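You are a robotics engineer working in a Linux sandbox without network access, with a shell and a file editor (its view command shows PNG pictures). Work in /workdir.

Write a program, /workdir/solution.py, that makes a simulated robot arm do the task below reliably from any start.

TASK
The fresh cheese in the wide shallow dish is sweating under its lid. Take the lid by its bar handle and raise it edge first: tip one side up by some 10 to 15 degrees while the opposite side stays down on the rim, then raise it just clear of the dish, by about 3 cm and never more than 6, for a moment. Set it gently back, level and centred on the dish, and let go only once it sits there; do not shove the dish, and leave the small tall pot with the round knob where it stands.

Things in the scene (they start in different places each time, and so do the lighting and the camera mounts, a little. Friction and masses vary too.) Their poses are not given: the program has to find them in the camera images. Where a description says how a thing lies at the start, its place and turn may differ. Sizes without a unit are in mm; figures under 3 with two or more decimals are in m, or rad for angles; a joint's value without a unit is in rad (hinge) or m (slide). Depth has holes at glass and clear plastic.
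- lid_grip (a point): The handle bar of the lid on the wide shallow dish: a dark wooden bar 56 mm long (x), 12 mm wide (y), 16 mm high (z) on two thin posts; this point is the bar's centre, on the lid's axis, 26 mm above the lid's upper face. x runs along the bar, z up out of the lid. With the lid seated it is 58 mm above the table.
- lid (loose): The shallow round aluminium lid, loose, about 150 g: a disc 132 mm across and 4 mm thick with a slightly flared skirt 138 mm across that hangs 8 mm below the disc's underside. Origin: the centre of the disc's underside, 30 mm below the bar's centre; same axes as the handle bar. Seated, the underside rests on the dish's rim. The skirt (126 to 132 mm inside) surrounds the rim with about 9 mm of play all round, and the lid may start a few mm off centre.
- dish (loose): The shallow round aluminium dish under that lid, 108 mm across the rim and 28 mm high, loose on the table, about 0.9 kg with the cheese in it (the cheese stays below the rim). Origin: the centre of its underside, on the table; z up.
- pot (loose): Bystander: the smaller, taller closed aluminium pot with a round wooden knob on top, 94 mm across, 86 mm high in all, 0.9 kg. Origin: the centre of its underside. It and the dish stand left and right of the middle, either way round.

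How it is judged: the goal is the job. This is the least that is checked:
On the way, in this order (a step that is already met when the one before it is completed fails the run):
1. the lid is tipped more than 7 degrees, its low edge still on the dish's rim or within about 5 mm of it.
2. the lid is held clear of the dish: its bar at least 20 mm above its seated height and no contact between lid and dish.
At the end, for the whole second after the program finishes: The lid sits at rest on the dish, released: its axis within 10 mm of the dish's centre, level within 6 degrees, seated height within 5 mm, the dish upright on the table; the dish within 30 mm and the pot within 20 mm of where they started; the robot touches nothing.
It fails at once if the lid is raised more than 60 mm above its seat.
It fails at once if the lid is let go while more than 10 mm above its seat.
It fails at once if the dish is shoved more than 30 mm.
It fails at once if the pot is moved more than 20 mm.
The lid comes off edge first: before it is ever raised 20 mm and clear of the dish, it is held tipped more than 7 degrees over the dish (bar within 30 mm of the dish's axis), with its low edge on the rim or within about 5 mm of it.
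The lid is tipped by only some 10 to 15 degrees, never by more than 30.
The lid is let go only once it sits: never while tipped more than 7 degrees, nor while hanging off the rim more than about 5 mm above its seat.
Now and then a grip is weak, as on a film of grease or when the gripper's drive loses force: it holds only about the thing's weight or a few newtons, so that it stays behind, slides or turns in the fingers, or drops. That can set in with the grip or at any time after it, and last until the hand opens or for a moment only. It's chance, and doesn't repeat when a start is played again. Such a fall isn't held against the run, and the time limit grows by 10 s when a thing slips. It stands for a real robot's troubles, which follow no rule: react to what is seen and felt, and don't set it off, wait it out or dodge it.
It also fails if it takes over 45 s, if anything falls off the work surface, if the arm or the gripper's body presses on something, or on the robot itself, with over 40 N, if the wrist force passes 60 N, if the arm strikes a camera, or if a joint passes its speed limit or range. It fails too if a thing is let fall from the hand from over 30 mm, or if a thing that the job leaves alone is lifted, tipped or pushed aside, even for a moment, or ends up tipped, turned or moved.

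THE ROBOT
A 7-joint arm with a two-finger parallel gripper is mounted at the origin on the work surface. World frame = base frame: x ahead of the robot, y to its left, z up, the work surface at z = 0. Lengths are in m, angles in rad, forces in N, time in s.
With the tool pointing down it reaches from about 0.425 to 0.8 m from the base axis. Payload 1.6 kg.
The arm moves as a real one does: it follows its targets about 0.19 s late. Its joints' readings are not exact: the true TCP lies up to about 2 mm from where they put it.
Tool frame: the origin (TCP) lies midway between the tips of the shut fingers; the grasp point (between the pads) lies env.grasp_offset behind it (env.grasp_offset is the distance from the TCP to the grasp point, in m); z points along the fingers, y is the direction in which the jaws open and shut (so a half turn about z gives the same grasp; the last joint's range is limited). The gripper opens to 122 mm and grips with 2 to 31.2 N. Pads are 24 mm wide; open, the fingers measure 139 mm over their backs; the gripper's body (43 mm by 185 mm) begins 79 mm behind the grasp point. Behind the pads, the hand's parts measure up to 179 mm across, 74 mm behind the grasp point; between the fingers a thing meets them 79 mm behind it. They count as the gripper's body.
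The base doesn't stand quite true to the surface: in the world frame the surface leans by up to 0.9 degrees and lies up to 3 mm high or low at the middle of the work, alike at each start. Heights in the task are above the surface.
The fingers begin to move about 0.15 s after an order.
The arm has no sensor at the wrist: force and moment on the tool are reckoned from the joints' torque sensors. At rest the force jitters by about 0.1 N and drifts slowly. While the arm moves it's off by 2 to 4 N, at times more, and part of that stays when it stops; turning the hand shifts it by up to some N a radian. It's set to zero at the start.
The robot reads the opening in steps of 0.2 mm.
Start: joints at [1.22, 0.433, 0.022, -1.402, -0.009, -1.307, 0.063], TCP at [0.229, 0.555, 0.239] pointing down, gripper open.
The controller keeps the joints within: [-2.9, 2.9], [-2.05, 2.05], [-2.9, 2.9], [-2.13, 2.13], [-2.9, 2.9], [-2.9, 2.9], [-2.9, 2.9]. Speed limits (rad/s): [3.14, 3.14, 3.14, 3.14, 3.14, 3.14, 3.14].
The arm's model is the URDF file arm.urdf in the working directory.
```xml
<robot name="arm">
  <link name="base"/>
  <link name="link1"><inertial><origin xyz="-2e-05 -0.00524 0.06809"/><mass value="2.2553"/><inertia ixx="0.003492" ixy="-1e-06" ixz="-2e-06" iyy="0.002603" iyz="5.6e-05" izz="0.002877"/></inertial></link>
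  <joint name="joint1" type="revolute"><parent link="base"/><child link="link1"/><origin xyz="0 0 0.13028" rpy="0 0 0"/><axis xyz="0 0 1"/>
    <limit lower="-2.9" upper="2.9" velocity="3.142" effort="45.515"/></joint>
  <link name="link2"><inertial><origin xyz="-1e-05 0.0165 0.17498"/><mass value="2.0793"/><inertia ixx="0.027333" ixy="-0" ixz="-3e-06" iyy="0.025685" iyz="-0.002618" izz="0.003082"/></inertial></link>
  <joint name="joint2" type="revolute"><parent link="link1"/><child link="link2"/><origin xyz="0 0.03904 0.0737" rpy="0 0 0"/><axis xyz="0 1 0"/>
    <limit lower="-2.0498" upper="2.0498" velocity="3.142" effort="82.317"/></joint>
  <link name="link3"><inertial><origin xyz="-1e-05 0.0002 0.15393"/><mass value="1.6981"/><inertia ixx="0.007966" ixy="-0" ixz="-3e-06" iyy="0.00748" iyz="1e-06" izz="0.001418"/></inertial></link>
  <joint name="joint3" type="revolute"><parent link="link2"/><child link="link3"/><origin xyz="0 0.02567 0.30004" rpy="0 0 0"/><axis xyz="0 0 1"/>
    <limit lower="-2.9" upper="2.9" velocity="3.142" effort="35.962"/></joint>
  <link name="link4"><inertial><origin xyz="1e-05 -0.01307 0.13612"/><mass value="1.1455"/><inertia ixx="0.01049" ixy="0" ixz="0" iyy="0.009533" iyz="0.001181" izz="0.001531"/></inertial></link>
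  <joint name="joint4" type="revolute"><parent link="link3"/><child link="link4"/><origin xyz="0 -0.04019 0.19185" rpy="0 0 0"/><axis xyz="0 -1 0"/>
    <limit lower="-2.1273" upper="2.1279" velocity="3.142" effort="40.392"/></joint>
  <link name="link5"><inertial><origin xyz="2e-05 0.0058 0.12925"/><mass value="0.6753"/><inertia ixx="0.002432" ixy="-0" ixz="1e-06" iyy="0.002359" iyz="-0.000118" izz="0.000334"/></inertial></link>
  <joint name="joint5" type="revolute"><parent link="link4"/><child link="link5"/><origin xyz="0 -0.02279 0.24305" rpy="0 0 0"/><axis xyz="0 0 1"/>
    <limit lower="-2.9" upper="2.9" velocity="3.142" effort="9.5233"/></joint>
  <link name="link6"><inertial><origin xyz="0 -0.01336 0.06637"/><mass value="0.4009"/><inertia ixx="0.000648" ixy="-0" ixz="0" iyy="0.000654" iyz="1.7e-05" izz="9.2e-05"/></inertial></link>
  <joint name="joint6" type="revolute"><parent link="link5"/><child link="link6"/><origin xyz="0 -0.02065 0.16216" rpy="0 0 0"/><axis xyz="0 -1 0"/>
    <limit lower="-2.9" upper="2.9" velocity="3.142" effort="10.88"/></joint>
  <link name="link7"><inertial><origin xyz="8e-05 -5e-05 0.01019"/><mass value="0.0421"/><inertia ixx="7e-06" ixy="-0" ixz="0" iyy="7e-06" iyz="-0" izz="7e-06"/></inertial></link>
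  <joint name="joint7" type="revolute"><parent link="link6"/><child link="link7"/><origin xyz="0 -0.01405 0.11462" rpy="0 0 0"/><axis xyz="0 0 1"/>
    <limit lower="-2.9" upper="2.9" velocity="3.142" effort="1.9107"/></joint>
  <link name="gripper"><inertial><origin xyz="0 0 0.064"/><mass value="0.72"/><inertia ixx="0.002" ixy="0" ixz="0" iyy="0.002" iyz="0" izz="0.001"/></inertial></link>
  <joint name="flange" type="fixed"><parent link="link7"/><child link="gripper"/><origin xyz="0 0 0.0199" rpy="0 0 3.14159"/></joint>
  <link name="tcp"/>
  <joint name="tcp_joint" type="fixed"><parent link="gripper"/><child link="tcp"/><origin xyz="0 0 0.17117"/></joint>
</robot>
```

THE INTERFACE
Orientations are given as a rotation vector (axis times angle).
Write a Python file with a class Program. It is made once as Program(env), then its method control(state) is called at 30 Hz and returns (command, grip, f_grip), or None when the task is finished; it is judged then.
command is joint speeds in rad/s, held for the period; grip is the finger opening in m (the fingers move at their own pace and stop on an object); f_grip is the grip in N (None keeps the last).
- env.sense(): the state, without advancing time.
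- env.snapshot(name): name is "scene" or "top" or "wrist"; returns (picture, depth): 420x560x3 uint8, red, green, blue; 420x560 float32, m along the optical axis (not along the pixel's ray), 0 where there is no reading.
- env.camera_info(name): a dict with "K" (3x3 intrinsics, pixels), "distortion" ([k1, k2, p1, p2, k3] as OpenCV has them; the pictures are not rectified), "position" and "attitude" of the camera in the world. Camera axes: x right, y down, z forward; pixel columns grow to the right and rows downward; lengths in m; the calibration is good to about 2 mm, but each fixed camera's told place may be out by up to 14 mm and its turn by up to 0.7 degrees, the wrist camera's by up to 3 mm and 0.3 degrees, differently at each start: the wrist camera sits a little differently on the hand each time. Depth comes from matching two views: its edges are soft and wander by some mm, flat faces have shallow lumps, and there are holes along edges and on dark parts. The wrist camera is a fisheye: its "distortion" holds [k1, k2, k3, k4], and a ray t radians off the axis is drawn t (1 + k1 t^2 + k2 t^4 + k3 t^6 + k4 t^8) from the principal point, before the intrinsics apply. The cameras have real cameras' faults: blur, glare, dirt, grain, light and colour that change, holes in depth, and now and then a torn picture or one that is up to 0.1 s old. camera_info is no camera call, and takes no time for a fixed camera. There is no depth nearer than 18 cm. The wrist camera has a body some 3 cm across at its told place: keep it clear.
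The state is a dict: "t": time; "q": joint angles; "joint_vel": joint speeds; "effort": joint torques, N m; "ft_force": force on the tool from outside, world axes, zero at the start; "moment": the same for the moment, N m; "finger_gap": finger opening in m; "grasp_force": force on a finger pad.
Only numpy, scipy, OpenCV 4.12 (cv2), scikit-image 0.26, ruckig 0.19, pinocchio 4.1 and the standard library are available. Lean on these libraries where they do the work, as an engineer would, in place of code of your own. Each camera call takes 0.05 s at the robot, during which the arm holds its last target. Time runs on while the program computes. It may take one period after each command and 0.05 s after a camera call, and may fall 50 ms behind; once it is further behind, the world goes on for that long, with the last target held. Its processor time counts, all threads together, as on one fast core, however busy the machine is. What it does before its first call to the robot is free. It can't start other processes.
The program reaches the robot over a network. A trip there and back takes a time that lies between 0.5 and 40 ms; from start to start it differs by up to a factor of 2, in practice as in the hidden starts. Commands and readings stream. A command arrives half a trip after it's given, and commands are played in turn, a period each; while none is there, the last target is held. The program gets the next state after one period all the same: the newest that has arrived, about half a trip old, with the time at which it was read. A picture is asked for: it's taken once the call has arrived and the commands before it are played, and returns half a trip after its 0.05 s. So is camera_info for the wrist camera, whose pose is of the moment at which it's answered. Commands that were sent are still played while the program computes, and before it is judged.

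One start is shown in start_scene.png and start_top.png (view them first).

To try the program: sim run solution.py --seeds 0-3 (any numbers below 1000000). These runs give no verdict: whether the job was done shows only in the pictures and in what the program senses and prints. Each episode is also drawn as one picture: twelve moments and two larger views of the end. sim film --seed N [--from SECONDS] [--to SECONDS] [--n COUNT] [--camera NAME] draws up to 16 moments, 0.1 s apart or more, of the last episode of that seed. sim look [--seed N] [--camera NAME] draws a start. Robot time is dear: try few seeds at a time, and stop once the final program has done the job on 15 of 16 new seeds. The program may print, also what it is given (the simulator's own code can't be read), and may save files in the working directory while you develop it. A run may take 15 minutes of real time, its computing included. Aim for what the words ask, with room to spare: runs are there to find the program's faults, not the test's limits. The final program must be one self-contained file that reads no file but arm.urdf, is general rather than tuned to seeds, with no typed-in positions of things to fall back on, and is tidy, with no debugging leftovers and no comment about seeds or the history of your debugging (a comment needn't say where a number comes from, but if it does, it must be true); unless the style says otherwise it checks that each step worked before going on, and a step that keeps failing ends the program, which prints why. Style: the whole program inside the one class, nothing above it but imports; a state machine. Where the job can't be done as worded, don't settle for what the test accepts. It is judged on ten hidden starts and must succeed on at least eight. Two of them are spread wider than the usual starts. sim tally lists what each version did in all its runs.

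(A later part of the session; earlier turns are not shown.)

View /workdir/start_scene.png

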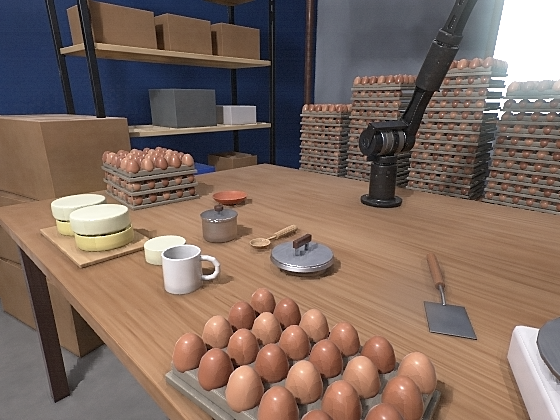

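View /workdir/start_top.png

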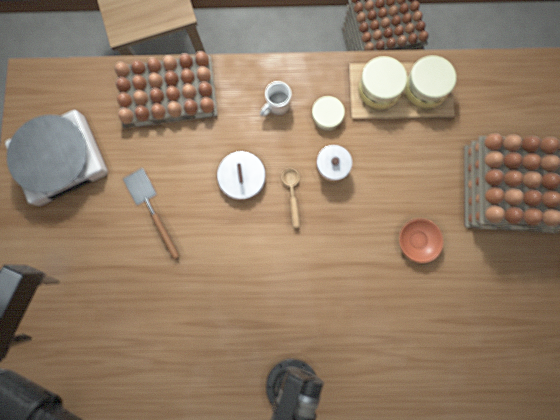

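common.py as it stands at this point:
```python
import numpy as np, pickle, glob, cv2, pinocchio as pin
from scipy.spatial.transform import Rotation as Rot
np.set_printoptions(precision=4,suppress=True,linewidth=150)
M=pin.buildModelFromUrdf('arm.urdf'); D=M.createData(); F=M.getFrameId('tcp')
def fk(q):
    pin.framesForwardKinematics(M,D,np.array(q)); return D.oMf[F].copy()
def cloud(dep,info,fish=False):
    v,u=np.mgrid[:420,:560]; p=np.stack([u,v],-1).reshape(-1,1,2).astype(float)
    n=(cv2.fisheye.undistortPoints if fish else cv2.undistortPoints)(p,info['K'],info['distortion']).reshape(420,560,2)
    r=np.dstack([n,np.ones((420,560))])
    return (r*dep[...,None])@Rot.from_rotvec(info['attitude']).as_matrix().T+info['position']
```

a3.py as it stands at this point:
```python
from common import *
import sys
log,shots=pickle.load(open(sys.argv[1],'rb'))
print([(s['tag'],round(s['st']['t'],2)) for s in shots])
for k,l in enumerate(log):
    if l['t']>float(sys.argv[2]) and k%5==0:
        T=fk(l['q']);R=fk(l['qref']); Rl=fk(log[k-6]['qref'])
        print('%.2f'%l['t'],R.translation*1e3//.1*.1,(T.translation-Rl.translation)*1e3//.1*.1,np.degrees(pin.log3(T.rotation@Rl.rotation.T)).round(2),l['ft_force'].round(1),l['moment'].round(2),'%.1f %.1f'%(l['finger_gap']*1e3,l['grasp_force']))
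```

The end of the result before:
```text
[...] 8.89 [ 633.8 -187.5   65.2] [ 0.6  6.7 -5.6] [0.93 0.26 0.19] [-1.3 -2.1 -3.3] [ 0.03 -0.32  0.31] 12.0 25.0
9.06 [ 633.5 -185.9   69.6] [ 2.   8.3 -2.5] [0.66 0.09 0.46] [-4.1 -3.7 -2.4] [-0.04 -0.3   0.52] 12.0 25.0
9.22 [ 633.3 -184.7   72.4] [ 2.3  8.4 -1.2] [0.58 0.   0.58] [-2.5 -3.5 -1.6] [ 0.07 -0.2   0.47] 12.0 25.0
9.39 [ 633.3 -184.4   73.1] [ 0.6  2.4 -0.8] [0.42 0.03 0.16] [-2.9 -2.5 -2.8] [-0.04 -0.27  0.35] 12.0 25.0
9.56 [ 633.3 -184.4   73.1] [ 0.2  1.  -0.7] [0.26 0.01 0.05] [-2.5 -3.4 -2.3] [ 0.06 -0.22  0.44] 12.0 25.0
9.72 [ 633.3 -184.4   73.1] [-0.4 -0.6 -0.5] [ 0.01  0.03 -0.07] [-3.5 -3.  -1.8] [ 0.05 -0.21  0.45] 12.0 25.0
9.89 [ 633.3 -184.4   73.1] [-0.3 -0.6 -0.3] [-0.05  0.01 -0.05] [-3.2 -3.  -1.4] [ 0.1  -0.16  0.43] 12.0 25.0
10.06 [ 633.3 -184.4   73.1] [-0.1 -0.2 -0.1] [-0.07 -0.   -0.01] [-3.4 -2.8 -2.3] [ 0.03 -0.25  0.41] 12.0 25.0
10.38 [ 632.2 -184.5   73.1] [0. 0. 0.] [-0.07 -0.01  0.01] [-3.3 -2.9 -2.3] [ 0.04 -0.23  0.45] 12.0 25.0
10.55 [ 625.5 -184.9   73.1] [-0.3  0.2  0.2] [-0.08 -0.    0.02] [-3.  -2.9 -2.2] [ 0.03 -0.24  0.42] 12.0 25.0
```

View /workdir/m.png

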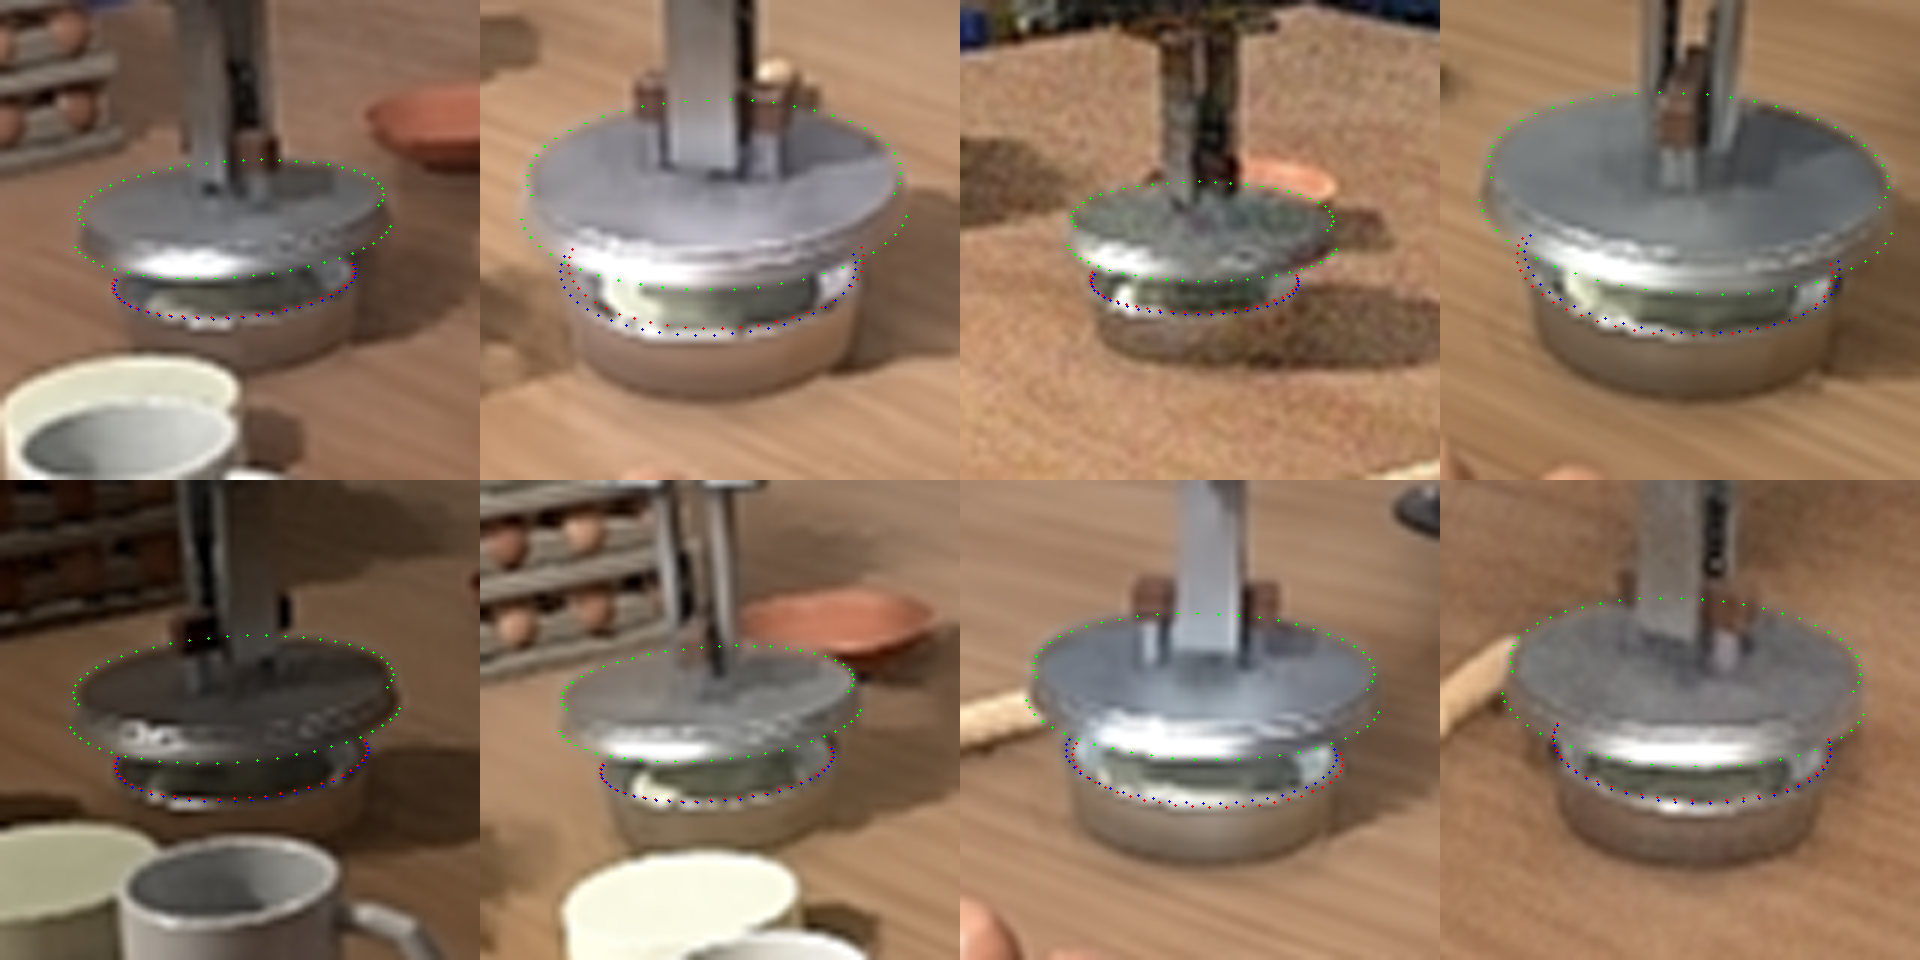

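```bash
cd /workdir; cat > a9.py <<'E'
from common import *
import sys
log,shots=pickle.load(open(sys.argv[1],'rb'))
t=np.array([l['t'] for l in log]);q=np.array([l['q'] for l in log]);key=sys.argv[2];qc=np.array([l[key] for l in log])
t0,t1=float(sys.argv[3]),float(sys.argv[4])
W,H=1700,190;img=np.full((H*7,W,3),255,'u1')
qd=np.array([np.interp(t-.19,t,qc[:,j]) for j in range(7)]).T
v=np.gradient(qd,t,axis=0)
for j in range(7):
    for y in(-10,-5,0,5,10): cv2.line(img,(0,H*j+H//2-y*8),(W,H*j+H//2-y*8),(200,200,200) if y else (0,0,0),1)
    for val,col in(((q-qd)[:,j]*1e3,(0,0,255)),(np.clip(v[:,j]*100,-11,11),(255,0,0))):
        cv2.polylines(img,[np.c_[(t-t0)/(t1-t0)*W,H*j+H//2-np.clip(val,-11.5,11.5)*8].astype('i4')],False,col,1,cv2.LINE_AA)
for s in range(int(t0),int(t1)+1): cv2.putText(img,str(s),(int((s-t0)/(t1-t0)*W),12),0,.5,(0,0,0))
cv2.imwrite(sys.argv[5],img)
E
python a9.py data/p1_0.192.pkl qc 0 25 m.png; python a9.py data/d_0.347_0.022.pkl qref 0 19 m2.png
```

View /workdir/m.png

View /workdir/m2.png

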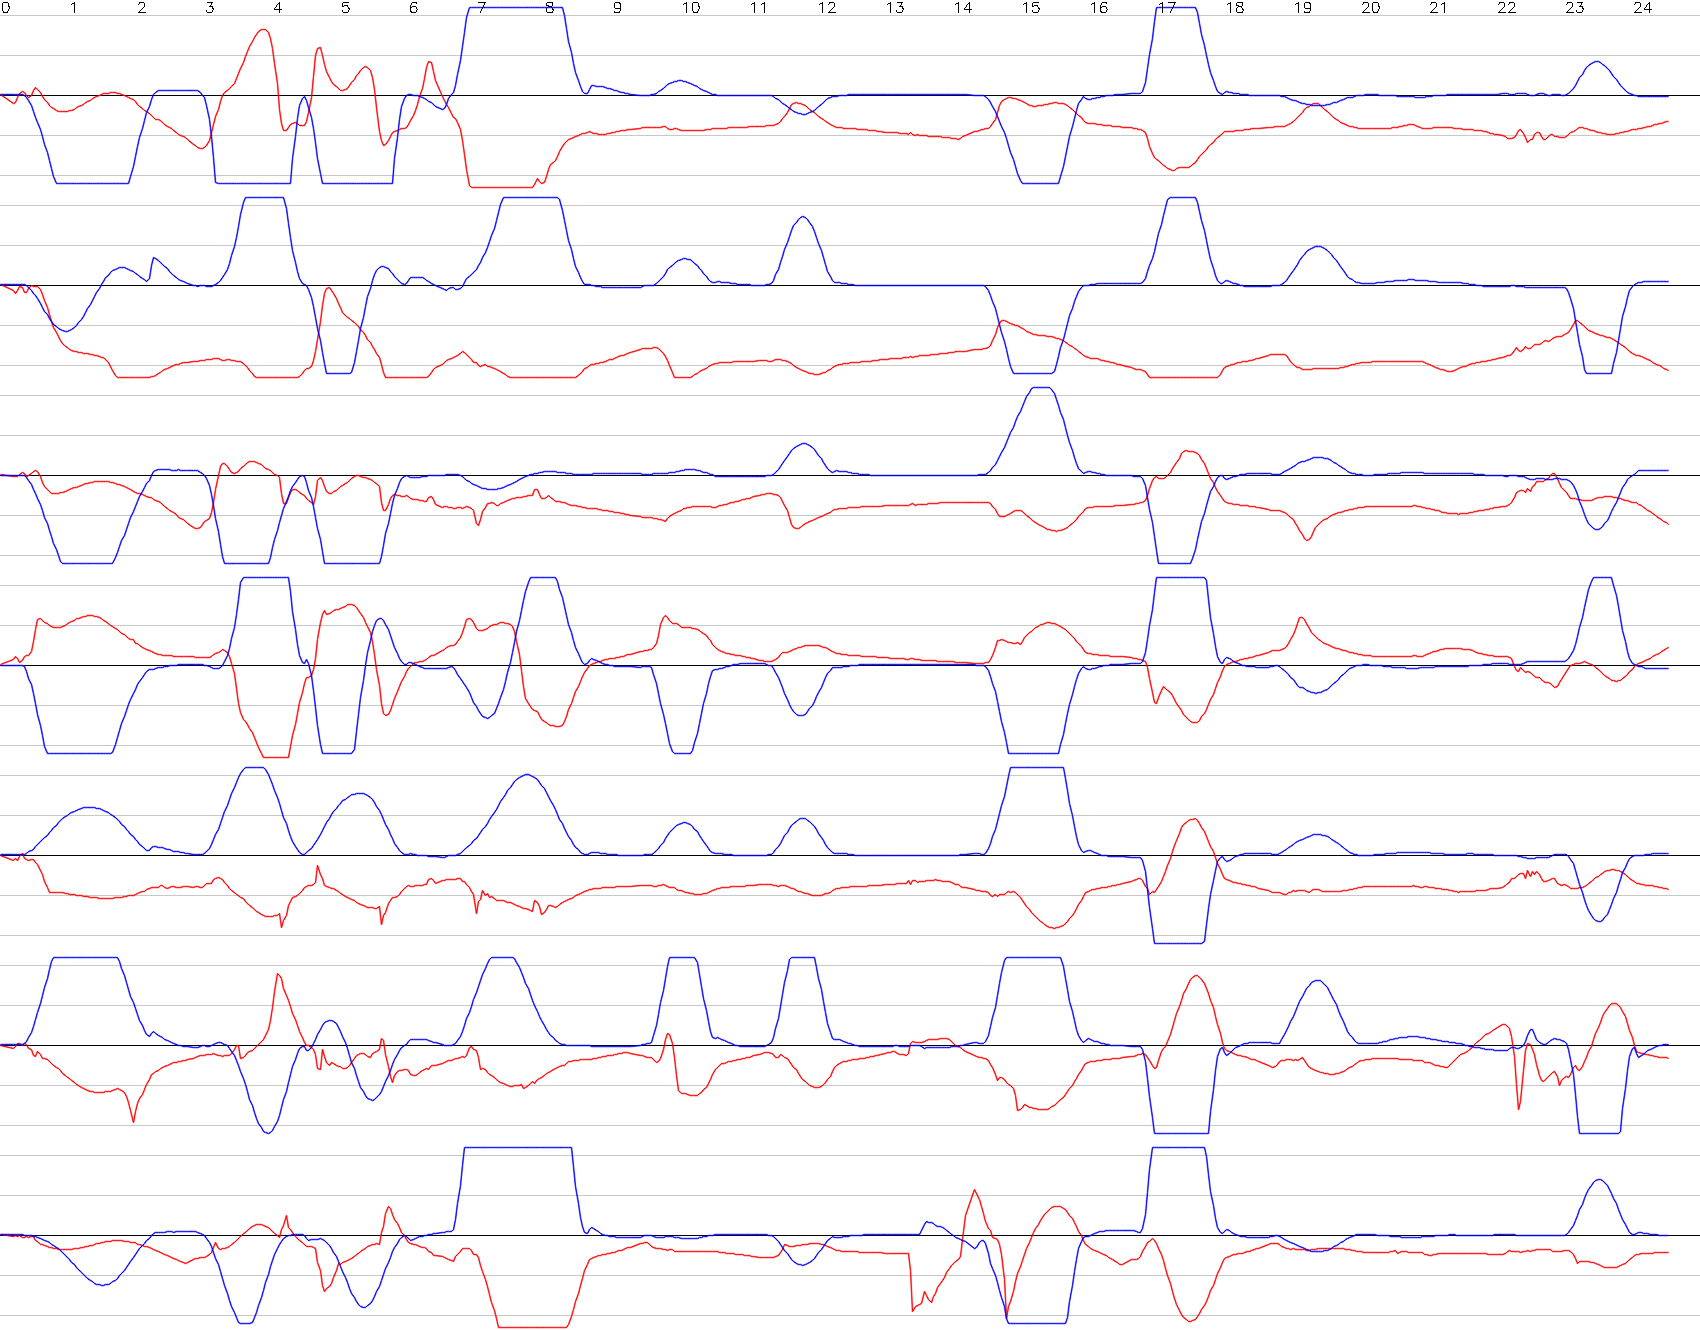

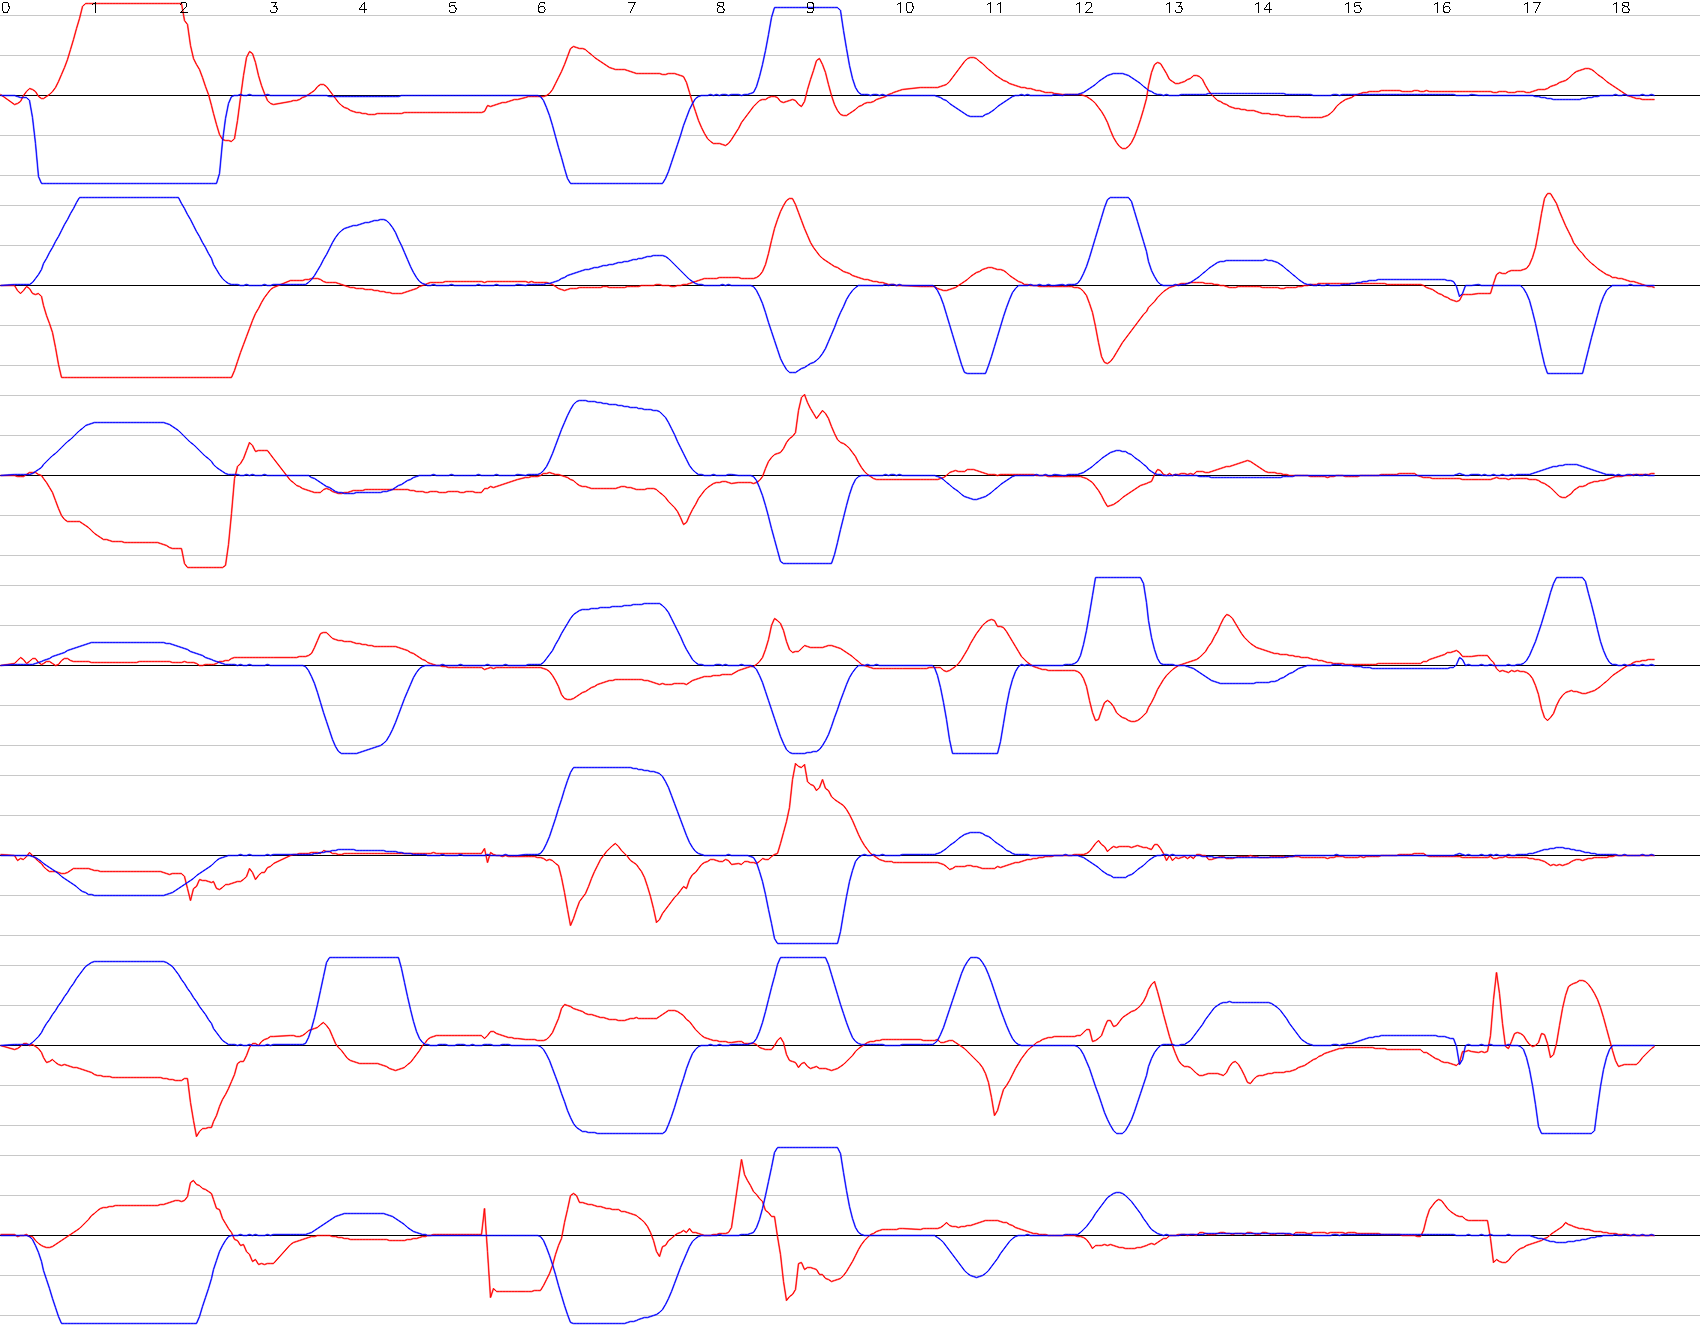

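```bash
cd /workdir; sed -i 's/k%5==0/k%int(sys.argv[4])==0 and l["t"]<float(sys.argv[3])/' a3.py; python a3.py data/d_0.330_0.007.pkl 13.6 16.2 2; python a3.py data/d_0.365_0.006.pkl 5.4 9.6 3;  python a3.py data/d_0.346_0.034.pkl 14 16.3 2
```

```text
[('LOCATE', 0.05), ('INSPECT', 2.82), ('seated', 2.87), ('seated', 2.92), ('GRASP', 5.44), ('TIP', 7.83), ('RAISE', 9.75), ('raised', 9.8), ('raised', 9.86), ('gt', 11.41), ('LOWER', 15.53), ('INSPECT', 17.58)]
13.61 [614.8 109.4  47.2] [ 1.  -0.6  0.4] [-0.   -0.09 -0.04] [6.4 8.1 0.2] [ 1.23 -0.93 -0.59] 12.0 25.0
13.68 [614.8 109.4  45.5] [ 0.9 -0.7  0.3] [-0.   -0.08 -0.05] [5.6 9.2 0.2] [ 1.38 -0.81 -0.64] 12.0 25.0
13.74 [614.8 109.5  44.1] [ 0.7 -0.8  0.2] [-0.   -0.07 -0.06] [ 6.4  8.1 -0.2] [ 1.22 -0.93 -0.59] 12.0 25.0
13.81 [614.8 109.5  43.1] [ 0.6 -0.8  0.2] [-0.   -0.05 -0.06] [ 6.6  7.6 -0.4] [ 1.13 -0.99 -0.58] 12.0 25.0
13.88 [614.8 109.5  42.5] [ 0.6 -0.8  0.2] [-0.   -0.04 -0.06] [ 5.5  8.2 -0.4] [ 1.25 -0.83 -0.59] 12.0 25.0
13.94 [614.8 109.5  42.2] [ 0.5 -0.9  0.3] [-0.   -0.04 -0.07] [ 6.5  7.9 -0.2] [ 1.2  -0.93 -0.58] 12.0 25.0
14.01 [614.8 109.5  42.1] [ 0.5 -0.9  0.2] [-0.   -0.04 -0.07] [6.6 8.2 0.3] [ 1.23 -0.94 -0.6 ] 12.0 25.0
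14.07 [614.8 109.5  42.1] [ 0.5 -0.9  0.2] [-0.   -0.04 -0.07] [6.4 7.6 0.5] [ 1.17 -0.89 -0.57] 12.0 25.0
14.14 [614.8 109.5  42.1] [ 0.5 -0.9  0.1] [-0.   -0.04 -0.07] [6.1 7.5 0.6] [ 1.13 -0.85 -0.54] 12.0 25.0
14.21 [614.8 109.5  42.1] [ 0.5 -0.8  0. ] [-0.   -0.04 -0.07] [6.2 7.8 0.4] [ 1.19 -0.91 -0.57] 12.0 25.0
14.28 [614.8 109.5  42.1] [ 0.5 -0.8 -0.1] [ 0.   -0.04 -0.07] [6.2 8.1 0.2] [ 1.21 -0.89 -0.59] 12.0 25.0
14.34 [614.8 109.5  42.1] [ 0.4 -0.8 -0.1] [ 0.   -0.04 -0.07] [6.1 7.9 0.1] [ 1.2  -0.87 -0.59] 12.0 25.0
14.41 [614.8 109.5  42.1] [ 0.4 -0.8 -0.2] [ 0.   -0.03 -0.07] [6.3 8.2 0. ] [ 1.24 -0.88 -0.59] 12.0 25.0
14.47 [614.8 109.5  42.1] [ 0.3 -0.8 -0.2] [ 0.01 -0.03 -0.07] [6.3 8.2 0.1] [ 1.23 -0.89 -0.61] 12.0 25.0
14.54 [614.8 109.5  42. ] [ 0.3 -0.8 -0.2] [ 0.   -0.02 -0.07] [6.2 8.2 0.2] [ 1.25 -0.91 -0.6 ] 12.0 25.0
14.61 [614.8 109.5  41.8] [ 0.3 -0.8 -0.2] [ 0.01 -0.02 -0.07] [6.4 8.1 0.3] [ 1.25 -0.89 -0.61] 12.0 25.0
14.68 [614.8 109.5  41.5] [ 0.2 -0.8 -0.2] [ 0.01 -0.02 -0.07] [6.3 8.3 0.3] [ 1.27 -0.9  -0.6 ] 12.0 25.0
14.74 [614.8 109.5  41.2] [ 0.2 -0.9 -0.1] [ 0.01 -0.01 -0.07] [6.2 8.1 0.2] [ 1.21 -0.9  -0.6 ] 12.0 25.0
14.81 [614.8 109.5  40.8] [ 0.3 -0.9 -0.1] [ 0.   -0.03 -0.07] [6.4 7.8 0.6] [ 1.2  -0.89 -0.59] 12.0 25.0
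14.88 [614.8 109.5  40.4] [ 0.3 -0.9 -0.1] [-0.01 -0.03 -0.08] [6.  8.2 1. ] [ 1.22 -0.86 -0.61] 12.0 25.0
14.94 [614.8 109.5  40. ] [ 0.4 -1.   0.2] [-0.02 -0.04 -0.1 ] [6.3 7.8 1.4] [ 1.13 -0.94 -0.59] 12.0 25.0
15.01 [614.8 109.5  39.6] [ 0.4 -1.   0.5] [-0.01 -0.04 -0.11] [6.1 7.6 2. ] [ 1.08 -0.91 -0.56] 12.0 25.0
15.07 [614.8 109.5  39.2] [ 0.4 -0.9  0.8] [-0.01 -0.03 -0.1 ] [6.2 7.4 2.9] [ 1.   -0.94 -0.55] 12.0 25.0
15.14 [614.8 109.5  38.8] [ 0.5 -0.9  1.1] [-0.01 -0.04 -0.19] [6.2 7.3 3.7] [ 0.95 -0.96 -0.54] 12.0 25.0
15.21 [614.8 109.5  40. ] [ 0.7 -1.   1.4] [-0.02 -0.08 -0.18] [5.7 7.7 5. ] [ 0.97 -0.88 -0.56] 12.0 25.0
15.28 [614.8 109.5  40. ] [ 0.9 -1.1  1.7] [-0.02 -0.11 -0.17] [5.7 7.6 5.1] [ 0.93 -0.92 -0.61] 12.0 25.0
15.34 [614.8 109.5  40. ] [ 0.9 -1.1  2.1] [-0.02 -0.11 -0.15] [5.7 7.7 5.3] [ 0.92 -0.9  -0.59] 12.0 25.0
15.41 [614.8 109.5  40. ] [ 0.8 -1.1  0.9] [-0.02 -0.11 -0.15] [5.5 7.8 5.4] [ 0.94 -0.88 -0.59] 12.0 25.0
15.47 [614.8 109.5  40. ] [ 0.8 -1.1  0.9] [-0.02 -0.11 -0.15] [5.6 7.8 5.3] [ 0.94 -0.88 -0.59] 12.0 25.0
15.60 [614.8 109.5  40. ] [ 0.9 -1.1  0.9] [-0.02 -0.11 -0.15] [5.5 7.8 5.5] [ 0.94 -0.87 -0.6 ] 12.0 25.0
15.67 [614.8 109.5  40. ] [ 0.8 -1.1  0.9] [-0.02 -0.11 -0.15] [5.7 7.8 5.4] [ 0.93 -0.9  -0.58] 12.0 25.0
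15.73 [614.8 109.5  40. ] [ 1.  -0.8 -0.3] [ 0.03 -0.16 -0.07] [6.5 7.8 1. ] [ 1.15 -0.94 -0.59] 16.2 0.0
15.80 [614.8 109.5  40. ] [ 0.4 -0.5 -1.4] [ 0.03 -0.08 -0.03] [5.6 8.  2.2] [ 1.25 -0.75 -0.57] 26.9 0.0
15.87 [614.8 109.5  40. ] [ 0.1 -0.4 -1.3] [ 0.03 -0.02 -0.02] [5.2 7.4 2.3] [ 1.13 -0.7  -0.52] 38.6 0.0
15.93 [614.8 109.5  40.5] [ 0.  -0.6 -1.4] [ 0.02 -0.01 -0.04] [5.5 7.6 1.9] [ 1.17 -0.76 -0.56] 42.6 0.0
16.00 [614.8 109.5  42.1] [ 0.1 -0.4 -1.3] [ 0.03 -0.03 -0.02] [5.5 7.8 1.4] [ 1.17 -0.8  -0.54] 43.6 0.0
16.07 [614.8 109.5  45.6] [ 0.  -0.4 -1.4] [ 0.03 -0.   -0.03] [5.3 7.7 1.6] [ 1.17 -0.75 -0.54] 48.1 0.0
16.13 [614.7 109.4  51.1] [-0.2 -0.6 -1.7] [ 0.01  0.03 -0.02] [5.1 7.4 1.3] [ 1.14 -0.73 -0.53] 59.0 0.0
[('LOCATE', 0.05), ('INSPECT', 2.96), ('seated', 3.01), ('seated', 3.06), ('GRASP', 5.64), ('TIP', 8.03), ('INSPECT', 10.82), ('seated', 10.88), ('seated', 10.93), ('GRASP', 13.54), ('TIP', 15.93), ('RAISE', 17.85), ('raised', 17.9), ('raised', 17.95), ('gt', 19.54), ('LOWER', 24.16), ('INSPECT', 26.22)]
5.49 [495.1 116.8  48.3] [-0.2 -1.3 -0.6] [-0.05  0.02 -0.09] [-4.6  0.8  1.8] [ 0.03  0.56 -0.37] 12.0 25.0
5.59 [495.1 116.8  48.3] [-0.2 -1.3 -0.6] [-0.05  0.03 -0.09] [-4.6  0.6  2. ] [-0.03  0.57 -0.39] 12.0 25.0
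5.74 [495.1 116.8  48.3] [-0.2 -1.3 -0.6] [-0.05  0.03 -0.09] [-4.4  0.6  1.9] [ 0.03  0.53 -0.33] 12.0 25.0
5.84 [495.2 116.9  48.6] [-0.2 -1.3 -0.6] [-0.05  0.02 -0.09] [-4.3  0.6  1.8] [-0.    0.52 -0.35] 12.0 25.0
5.94 [495.4 116.9  49.1] [-0.2 -1.3 -0.7] [-0.05 -0.02 -0.09] [-4.4  0.7  3.5] [ 0.03  0.53 -0.34] 12.0 25.0
6.04 [495.7 116.9  49.7] [-0.3 -1.3 -0.9] [-0.09 -0.06 -0.07] [-4.   1.6  2.7] [ 0.24  0.46 -0.23] 12.0 25.0
6.14 [496.  116.9  50.5] [-0.3 -1.4 -0.9] [-0.13 -0.05  0.04] [-2.8  1.5  2.5] [ 0.15  0.15 -0.14] 12.0 25.0
6.24 [496.3 117.   51.3] [-0.3 -1.3 -0.9] [-0.13 -0.06 -0.07] [-2.4  1.7  2.4] [ 0.16  0.13 -0.05] 12.0 25.0
6.34 [496.7 117.   52.1] [-0.3 -1.2 -1. ] [-0.11 -0.08 -0.18] [-2.7  1.1  1.4] [ 0.15  0.29 -0.18] 12.0 25.0
6.44 [497.  117.   52.8] [-0.3 -1.2 -1. ] [-0.09 -0.08 -0.18] [-4.1 -0.2  1.2] [-0.03  0.53 -0.49] 12.0 25.0
6.54 [497.4 117.1  53.6] [-0.3 -1.3 -1. ] [-0.07 -0.07 -0.16] [-4.5  0.1 -0.1] [ 0.09  0.73 -0.5 ] 12.0 25.0
6.64 [497.8 117.1  54.3] [-0.3 -1.3 -1. ] [-0.06 -0.06 -0.15] [-3.9  0.6 -0.4] [ 0.19  0.65 -0.36] 12.0 25.0
6.74 [498.2 117.1  55.1] [-0.4 -1.3 -1. ] [-0.06 -0.05 -0.14] [-2.8  0.9  0.3] [ 0.17  0.35 -0.23] 12.0 25.0
6.84 [498.6 117.2  55.8] [-0.4 -1.4 -1. ] [-0.06 -0.04 -0.14] [-2.6  0.8 -1. ] [ 0.24  0.46 -0.22] 12.0 25.0
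6.94 [499.  117.2  56.6] [-0.4 -1.4 -1. ] [-0.06 -0.04 -0.14] [-3.   1.2 -0.3] [ 0.22  0.4  -0.21] 12.0 25.0
7.04 [499.4 117.3  57.3] [-0.4 -1.4 -1. ] [-0.06 -0.04 -0.14] [-4.8  1.1 -0.2] [ 0.17  0.69 -0.39] 12.0 25.0
7.14 [499.8 117.3  57.9] [-0.4 -1.5 -0.9] [-0.06 -0.05 -0.14] [-4.5 -0.  -0.2] [-0.02  0.62 -0.5 ] 12.0 25.0
7.24 [500.  117.3  58.2] [-0.3 -1.7 -1. ] [-0.07 -0.1  -0.16] [-4.   0.3  0.1] [-0.03  0.44 -0.42] 12.0 25.0
7.34 [500.1 117.3  58.4] [-0.2 -2.3 -1. ] [-0.11 -0.14 -0.23] [-4.   0.5  0.1] [ 0.02  0.46 -0.39] 12.0 25.0
7.44 [500.2 117.3  58.4] [ 0.  -3.6 -0.9] [-0.18 -0.15 -0.35] [-3.2  0.5 -0.5] [ 0.12  0.39 -0.32] 12.0 25.0
7.54 [500.2 117.3  58.4] [ 0.1 -3.6 -0.8] [-0.17 -0.1  -0.36] [-3.2 -0.1 -0.5] [-0.04  0.38 -0.36] 12.0 25.0
7.64 [500.2 117.3  58.4] [-0.1 -2.2 -0.7] [-0.12 -0.03 -0.21] [-2.9 -0.1  0. ] [-0.09  0.25 -0.34] 12.0 25.0
7.74 [500.2 117.3  58.4] [-0.1 -1.4 -0.5] [-0.07  0.01 -0.15] [-3.   1.2  0.1] [ 0.15  0.28 -0.23] 12.0 25.0
7.84 [500.2 117.3  58.4] [ 0.1 -1.6 -0.4] [-0.09  0.   -0.16] [-3.3  1.3  0.3] [ 0.2   0.35 -0.22] 12.0 12.2
7.94 [500.2 117.3  58.4] [ 0.2 -1.5 -0.3] [-0.07 -0.01 -0.16] [-3.5  1.4  0.8] [ 0.16  0.33 -0.25] 12.0 12.0
8.10 [500.1 117.3  58.5] [ 0.2 -1.3 -0.3] [-0.07 -0.02 -0.16] [-3.9  1.1  0.9] [ 0.09  0.36 -0.29] 12.0 12.0
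8.20 [500.  117.2  59.1] [ 0.2 -1.2 -0.3] [-0.06 -0.01 -0.13] [-4.   0.6  0.6] [ 0.03  0.4  -0.37] 12.0 12.0
8.30 [499.8 117.   60.6] [ 0.3 -1.1 -0.5] [-0.05  0.01 -0.13] [-4.2  0.6  0.1] [ 0.1   0.53 -0.35] 12.0 12.0
8.40 [499.3 116.7  62.9] [ 2.3 -0.2 -2. ] [ 0.05 -0.08 -0.14] [-3.6  0.6  1.9] [ 0.02  0.43 -0.4 ] 12.0 12.0
8.50 [498.7 116.4  65.8] [ 1.1  0.2 -3.3] [ 0.06  0.15 -0.16] [-3.3  0.6  0.1] [ 0.04  0.32 -0.31] 12.0 12.0
8.60 [498.  115.9  68.7] [-0.1  0.3 -3.4] [ 0.06  0.32 -0.09] [-3.4  1.3  0.1] [ 0.15  0.35 -0.26] 12.0 12.0
8.70 [497.2 115.5  71.5] [ 0.1 -1.2 -2.3] [-0.03  0.33 -0.2 ] [-3.1  1.3  0. ] [ 0.18  0.38 -0.18] 12.0 12.0
8.80 [496.3 115.1  74.4] [ 0.1 -2.2 -1.8] [-0.07  0.39 -0.31] [-4.3  0.3 -0.3] [ 0.08  0.73 -0.38] 11.7 11.9
8.90 [498.  115.9  68.7] [ 0.4 -2.3 -1. ] [-0.09  0.39 -0.32] [-2.6 -0.1  0.6] [-0.03  0.38 -0.32] 1.7 0.0
9.00 [498.  115.9  68.7] [ 0.6 -2.  -3.7] [-0.47  2.31 -0.27] [-2.4  1.6  0.9] [ 0.17  0.32 -0.14] 1.2 0.0
9.10 [498.  115.9  68.7] [-0.7 -3.5  2.4] [-0.03 -0.65 -0.34] [-2.5  0.1  0.7] [ 0.04  0.46 -0.29] 15.4 0.0
9.20 [498.  115.9  68.7] [-0.5 -3.3  1.7] [-0.09 -0.32 -0.33] [-3.6 -0.5  0.1] [-0.03  0.64 -0.41] 34.6 0.0
9.30 [498.  115.9  69.1] [-0.3 -2.7  1. ] [-0.1  -0.17 -0.28] [-2.8 -1.4  0.9] [-0.25  0.38 -0.49] 42.8 0.0
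9.40 [498.1 116.   72.2] [-0.2 -2.4  0.4] [-0.1  -0.08 -0.26] [-2.7 -1.7  0.5] [-0.26  0.44 -0.52] 44.6 0.0
9.50 [498.1 116.1  79.7] [-0.2 -1.9  0. ] [-0.09 -0.03 -0.19] [-2.8 -1.9  0.8] [-0.27  0.46 -0.55] 59.0 0.0
[('LOCATE', 0.05), ('INSPECT', 2.46), ('seated', 2.51), ('seated', 2.57), ('GRASP', 5.28), ('TIP', 7.67), ('RAISE', 9.6), ('raised', 9.65), ('raised', 9.7), ('gt', 11.26), ('LOWER', 15.74), ('INSPECT', 17.8)]
14.03 [547.  218.1  47.3] [-0.1 -0.4  0.2] [-0.    0.08 -0.03] [-0.4 -1.6 -1.7] [ 0.13 -0.03 -0.09] 12.0 25.0
14.09 [547.  218.1  47.3] [ 0.  -0.4  0.1] [ 0.    0.07 -0.04] [-0.  -1.6 -1.6] [ 0.1  -0.02 -0.06] 12.0 25.0
14.16 [547.  218.1  47.3] [-0.1 -0.1  0. ] [ 0.    0.06 -0.01] [ 0.7 -1.7 -1.4] [ 0.13  0.   -0.  ] 12.0 25.0
14.22 [547.  218.1  47.3] [-0.2  0.3 -0.1] [0.02 0.05 0.03] [ 0.3 -1.2 -1.5] [ 0.12  0.02 -0.04] 12.0 25.0
14.29 [547.  218.1  47.3] [-0.3  0.6 -0.1] [0.02 0.04 0.06] [-0.1 -1.4 -1.8] [ 0.12  0.02 -0.05] 12.0 25.0
14.36 [547.  218.1  47.2] [-0.4  0.7 -0.1] [0.02 0.03 0.07] [ 0.  -1.3 -1.5] [ 0.1  -0.01 -0.04] 12.0 25.0
14.43 [547.  218.1  47.1] [-0.3  0.6 -0.1] [0.   0.02 0.07] [ 0.2 -1.3 -1.6] [ 0.12  0.   -0.05] 12.0 25.0
14.49 [547.  218.1  46.9] [-0.2  0.3 -0.2] [-0.01  0.01  0.05] [ 0.3 -1.4 -1.4] [ 0.12 -0.01 -0.04] 12.0 25.0
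14.56 [547.  218.1  46.6] [-0.2  0.2 -0.2] [-0.02  0.01  0.03] [ 0.1 -1.2 -1.4] [ 0.08 -0.   -0.03] 12.0 25.0
14.62 [547.  218.1  46.2] [-0.2  0.2 -0.2] [-0.02  0.01  0.03] [ 0.3 -0.9 -1.2] [ 0.06  0.   -0.03] 12.0 25.0
14.69 [547.  218.1  45.8] [-0.2  0.2 -0.2] [-0.02  0.01  0.03] [ 0.3 -1.2 -1.5] [ 0.1   0.01 -0.03] 12.0 25.0
14.76 [547.  218.1  45.4] [-0.2  0.1 -0.2] [-0.03  0.01  0.03] [ 0.1 -0.9 -1.8] [ 0.1   0.01 -0.04] 12.0 25.0
14.82 [547.  218.1  45. ] [-0.2  0.1 -0.1] [-0.03  0.01  0.02] [-0.4 -1.5 -1.6] [ 0.11 -0.01 -0.09] 12.0 25.0
14.89 [547.  218.1  44.6] [-0.2  0.1 -0.1] [-0.03  0.01  0.02] [-0.2 -1.2 -1.3] [ 0.08 -0.02 -0.07] 12.0 25.0
14.96 [547.  218.1  44.2] [-0.2  0.1 -0.1] [-0.03  0.01  0.02] [-0.2 -1.  -1.4] [ 0.07 -0.02 -0.07] 12.0 25.0
15.03 [547.  218.2  43.8] [-0.2  0.1 -0.1] [-0.03  0.01  0.02] [-0.9 -1.  -1.2] [ 0.06 -0.06 -0.09] 12.0 25.0
15.09 [546.9 218.2  43.4] [-0.2  0.1 -0.1] [-0.03  0.01  0.02] [-1.4 -0.3 -1. ] [ 0.04 -0.07 -0.12] 12.0 25.0
15.16 [546.9 218.2  43. ] [-0.2  0.  -0.1] [-0.03  0.01  0.02] [-1.6 -0.5 -1. ] [ 0.02 -0.07 -0.15] 12.0 25.0
15.22 [546.9 218.2  42.6] [-0.1  0.   0.1] [-0.02  0.01  0.03] [-1.7 -0.9  0.2] [ 0.05 -0.03 -0.15] 12.0 25.0
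15.29 [546.9 218.2  42.2] [0.  0.1 0.4] [-0.01 -0.02  0.19] [-1.4 -0.9  0.9] [ 0.09  0.04 -0.12] 12.0 25.0
15.36 [546.9 218.2  41.8] [0.2 0.2 0.7] [ 0.01 -0.05  0.39] [-1.2 -0.6  2.1] [ 0.09  0.11 -0.06] 12.0 25.0
15.43 [546.9 218.2  43. ] [0.3 0.1 1. ] [ 0.01 -0.05  0.32] [-1.  -0.8  3.9] [ 0.08  0.21 -0.03] 12.0 25.0
15.49 [546.9 218.2  43. ] [0.3 0.1 1.4] [ 0.   -0.06  0.27] [-1.4 -0.8  5.1] [ 0.01  0.22 -0.02] 12.0 25.0
15.56 [546.9 218.2  43. ] [0.3 0.1 1.8] [-0.   -0.06  0.2 ] [-1.8 -0.7  5.1] [ 0.01  0.22 -0.05] 12.0 25.0
15.62 [546.9 218.2  43. ] [0.3 0.1 0.6] [-0.01 -0.07  0.16] [-1.7 -0.7  5.1] [ 0.03  0.22 -0.05] 12.0 25.0
15.69 [546.9 218.2  43. ] [0.3 0.1 0.6] [-0.01 -0.07  0.13] [-1.5 -0.8  5.1] [ 0.04  0.2  -0.05] 12.0 25.0
15.81 [546.9 218.2  43. ] [0.3 0.  0.6] [-0.01 -0.07  0.08] [-1.5 -0.6  5. ] [ 0.04  0.2  -0.06] 12.0 25.0
15.88 [546.9 218.2  43. ] [0.3 0.  0.6] [-0.01 -0.07  0.07] [-1.7 -0.4  6. ] [ 0.05  0.21 -0.06] 12.0 25.0
15.94 [546.9 218.2  43. ] [ 1.   0.4 -0.5] [ 0.06 -0.21 -0.25] [-1.5 -0.8  1.5] [ 0.01 -0.11 -0.17] 16.2 0.0
16.01 [546.9 218.2  43. ] [ 1.2  0.6 -1.3] [ 0.1  -0.26 -0.24] [-1.5 -1.3  2.7] [-0.06 -0.13 -0.15] 26.9 0.0
16.07 [546.9 218.2  43. ] [ 1.2  0.5 -1.3] [ 0.07 -0.26 -0.24] [-1.5 -1.2  2.8] [-0.08 -0.14 -0.17] 38.6 0.0
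16.14 [546.9 218.1  43.5] [ 1.1  0.4 -1.5] [ 0.06 -0.23 -0.23] [-1.4 -1.2  2.4] [-0.06 -0.12 -0.17] 42.6 0.0
16.21 [547.  218.1  45.1] [ 1.   0.5 -1.5] [ 0.07 -0.22 -0.23] [-0.9 -1.2  2.5] [-0.07 -0.1  -0.1 ] 43.6 0.0
16.27 [547.  218.1  48.6] [ 0.9  0.3 -1.5] [ 0.04 -0.18 -0.24] [-0.5 -1.5  1.9] [ 0.02 -0.07 -0.1 ] 48.1 0.0
```

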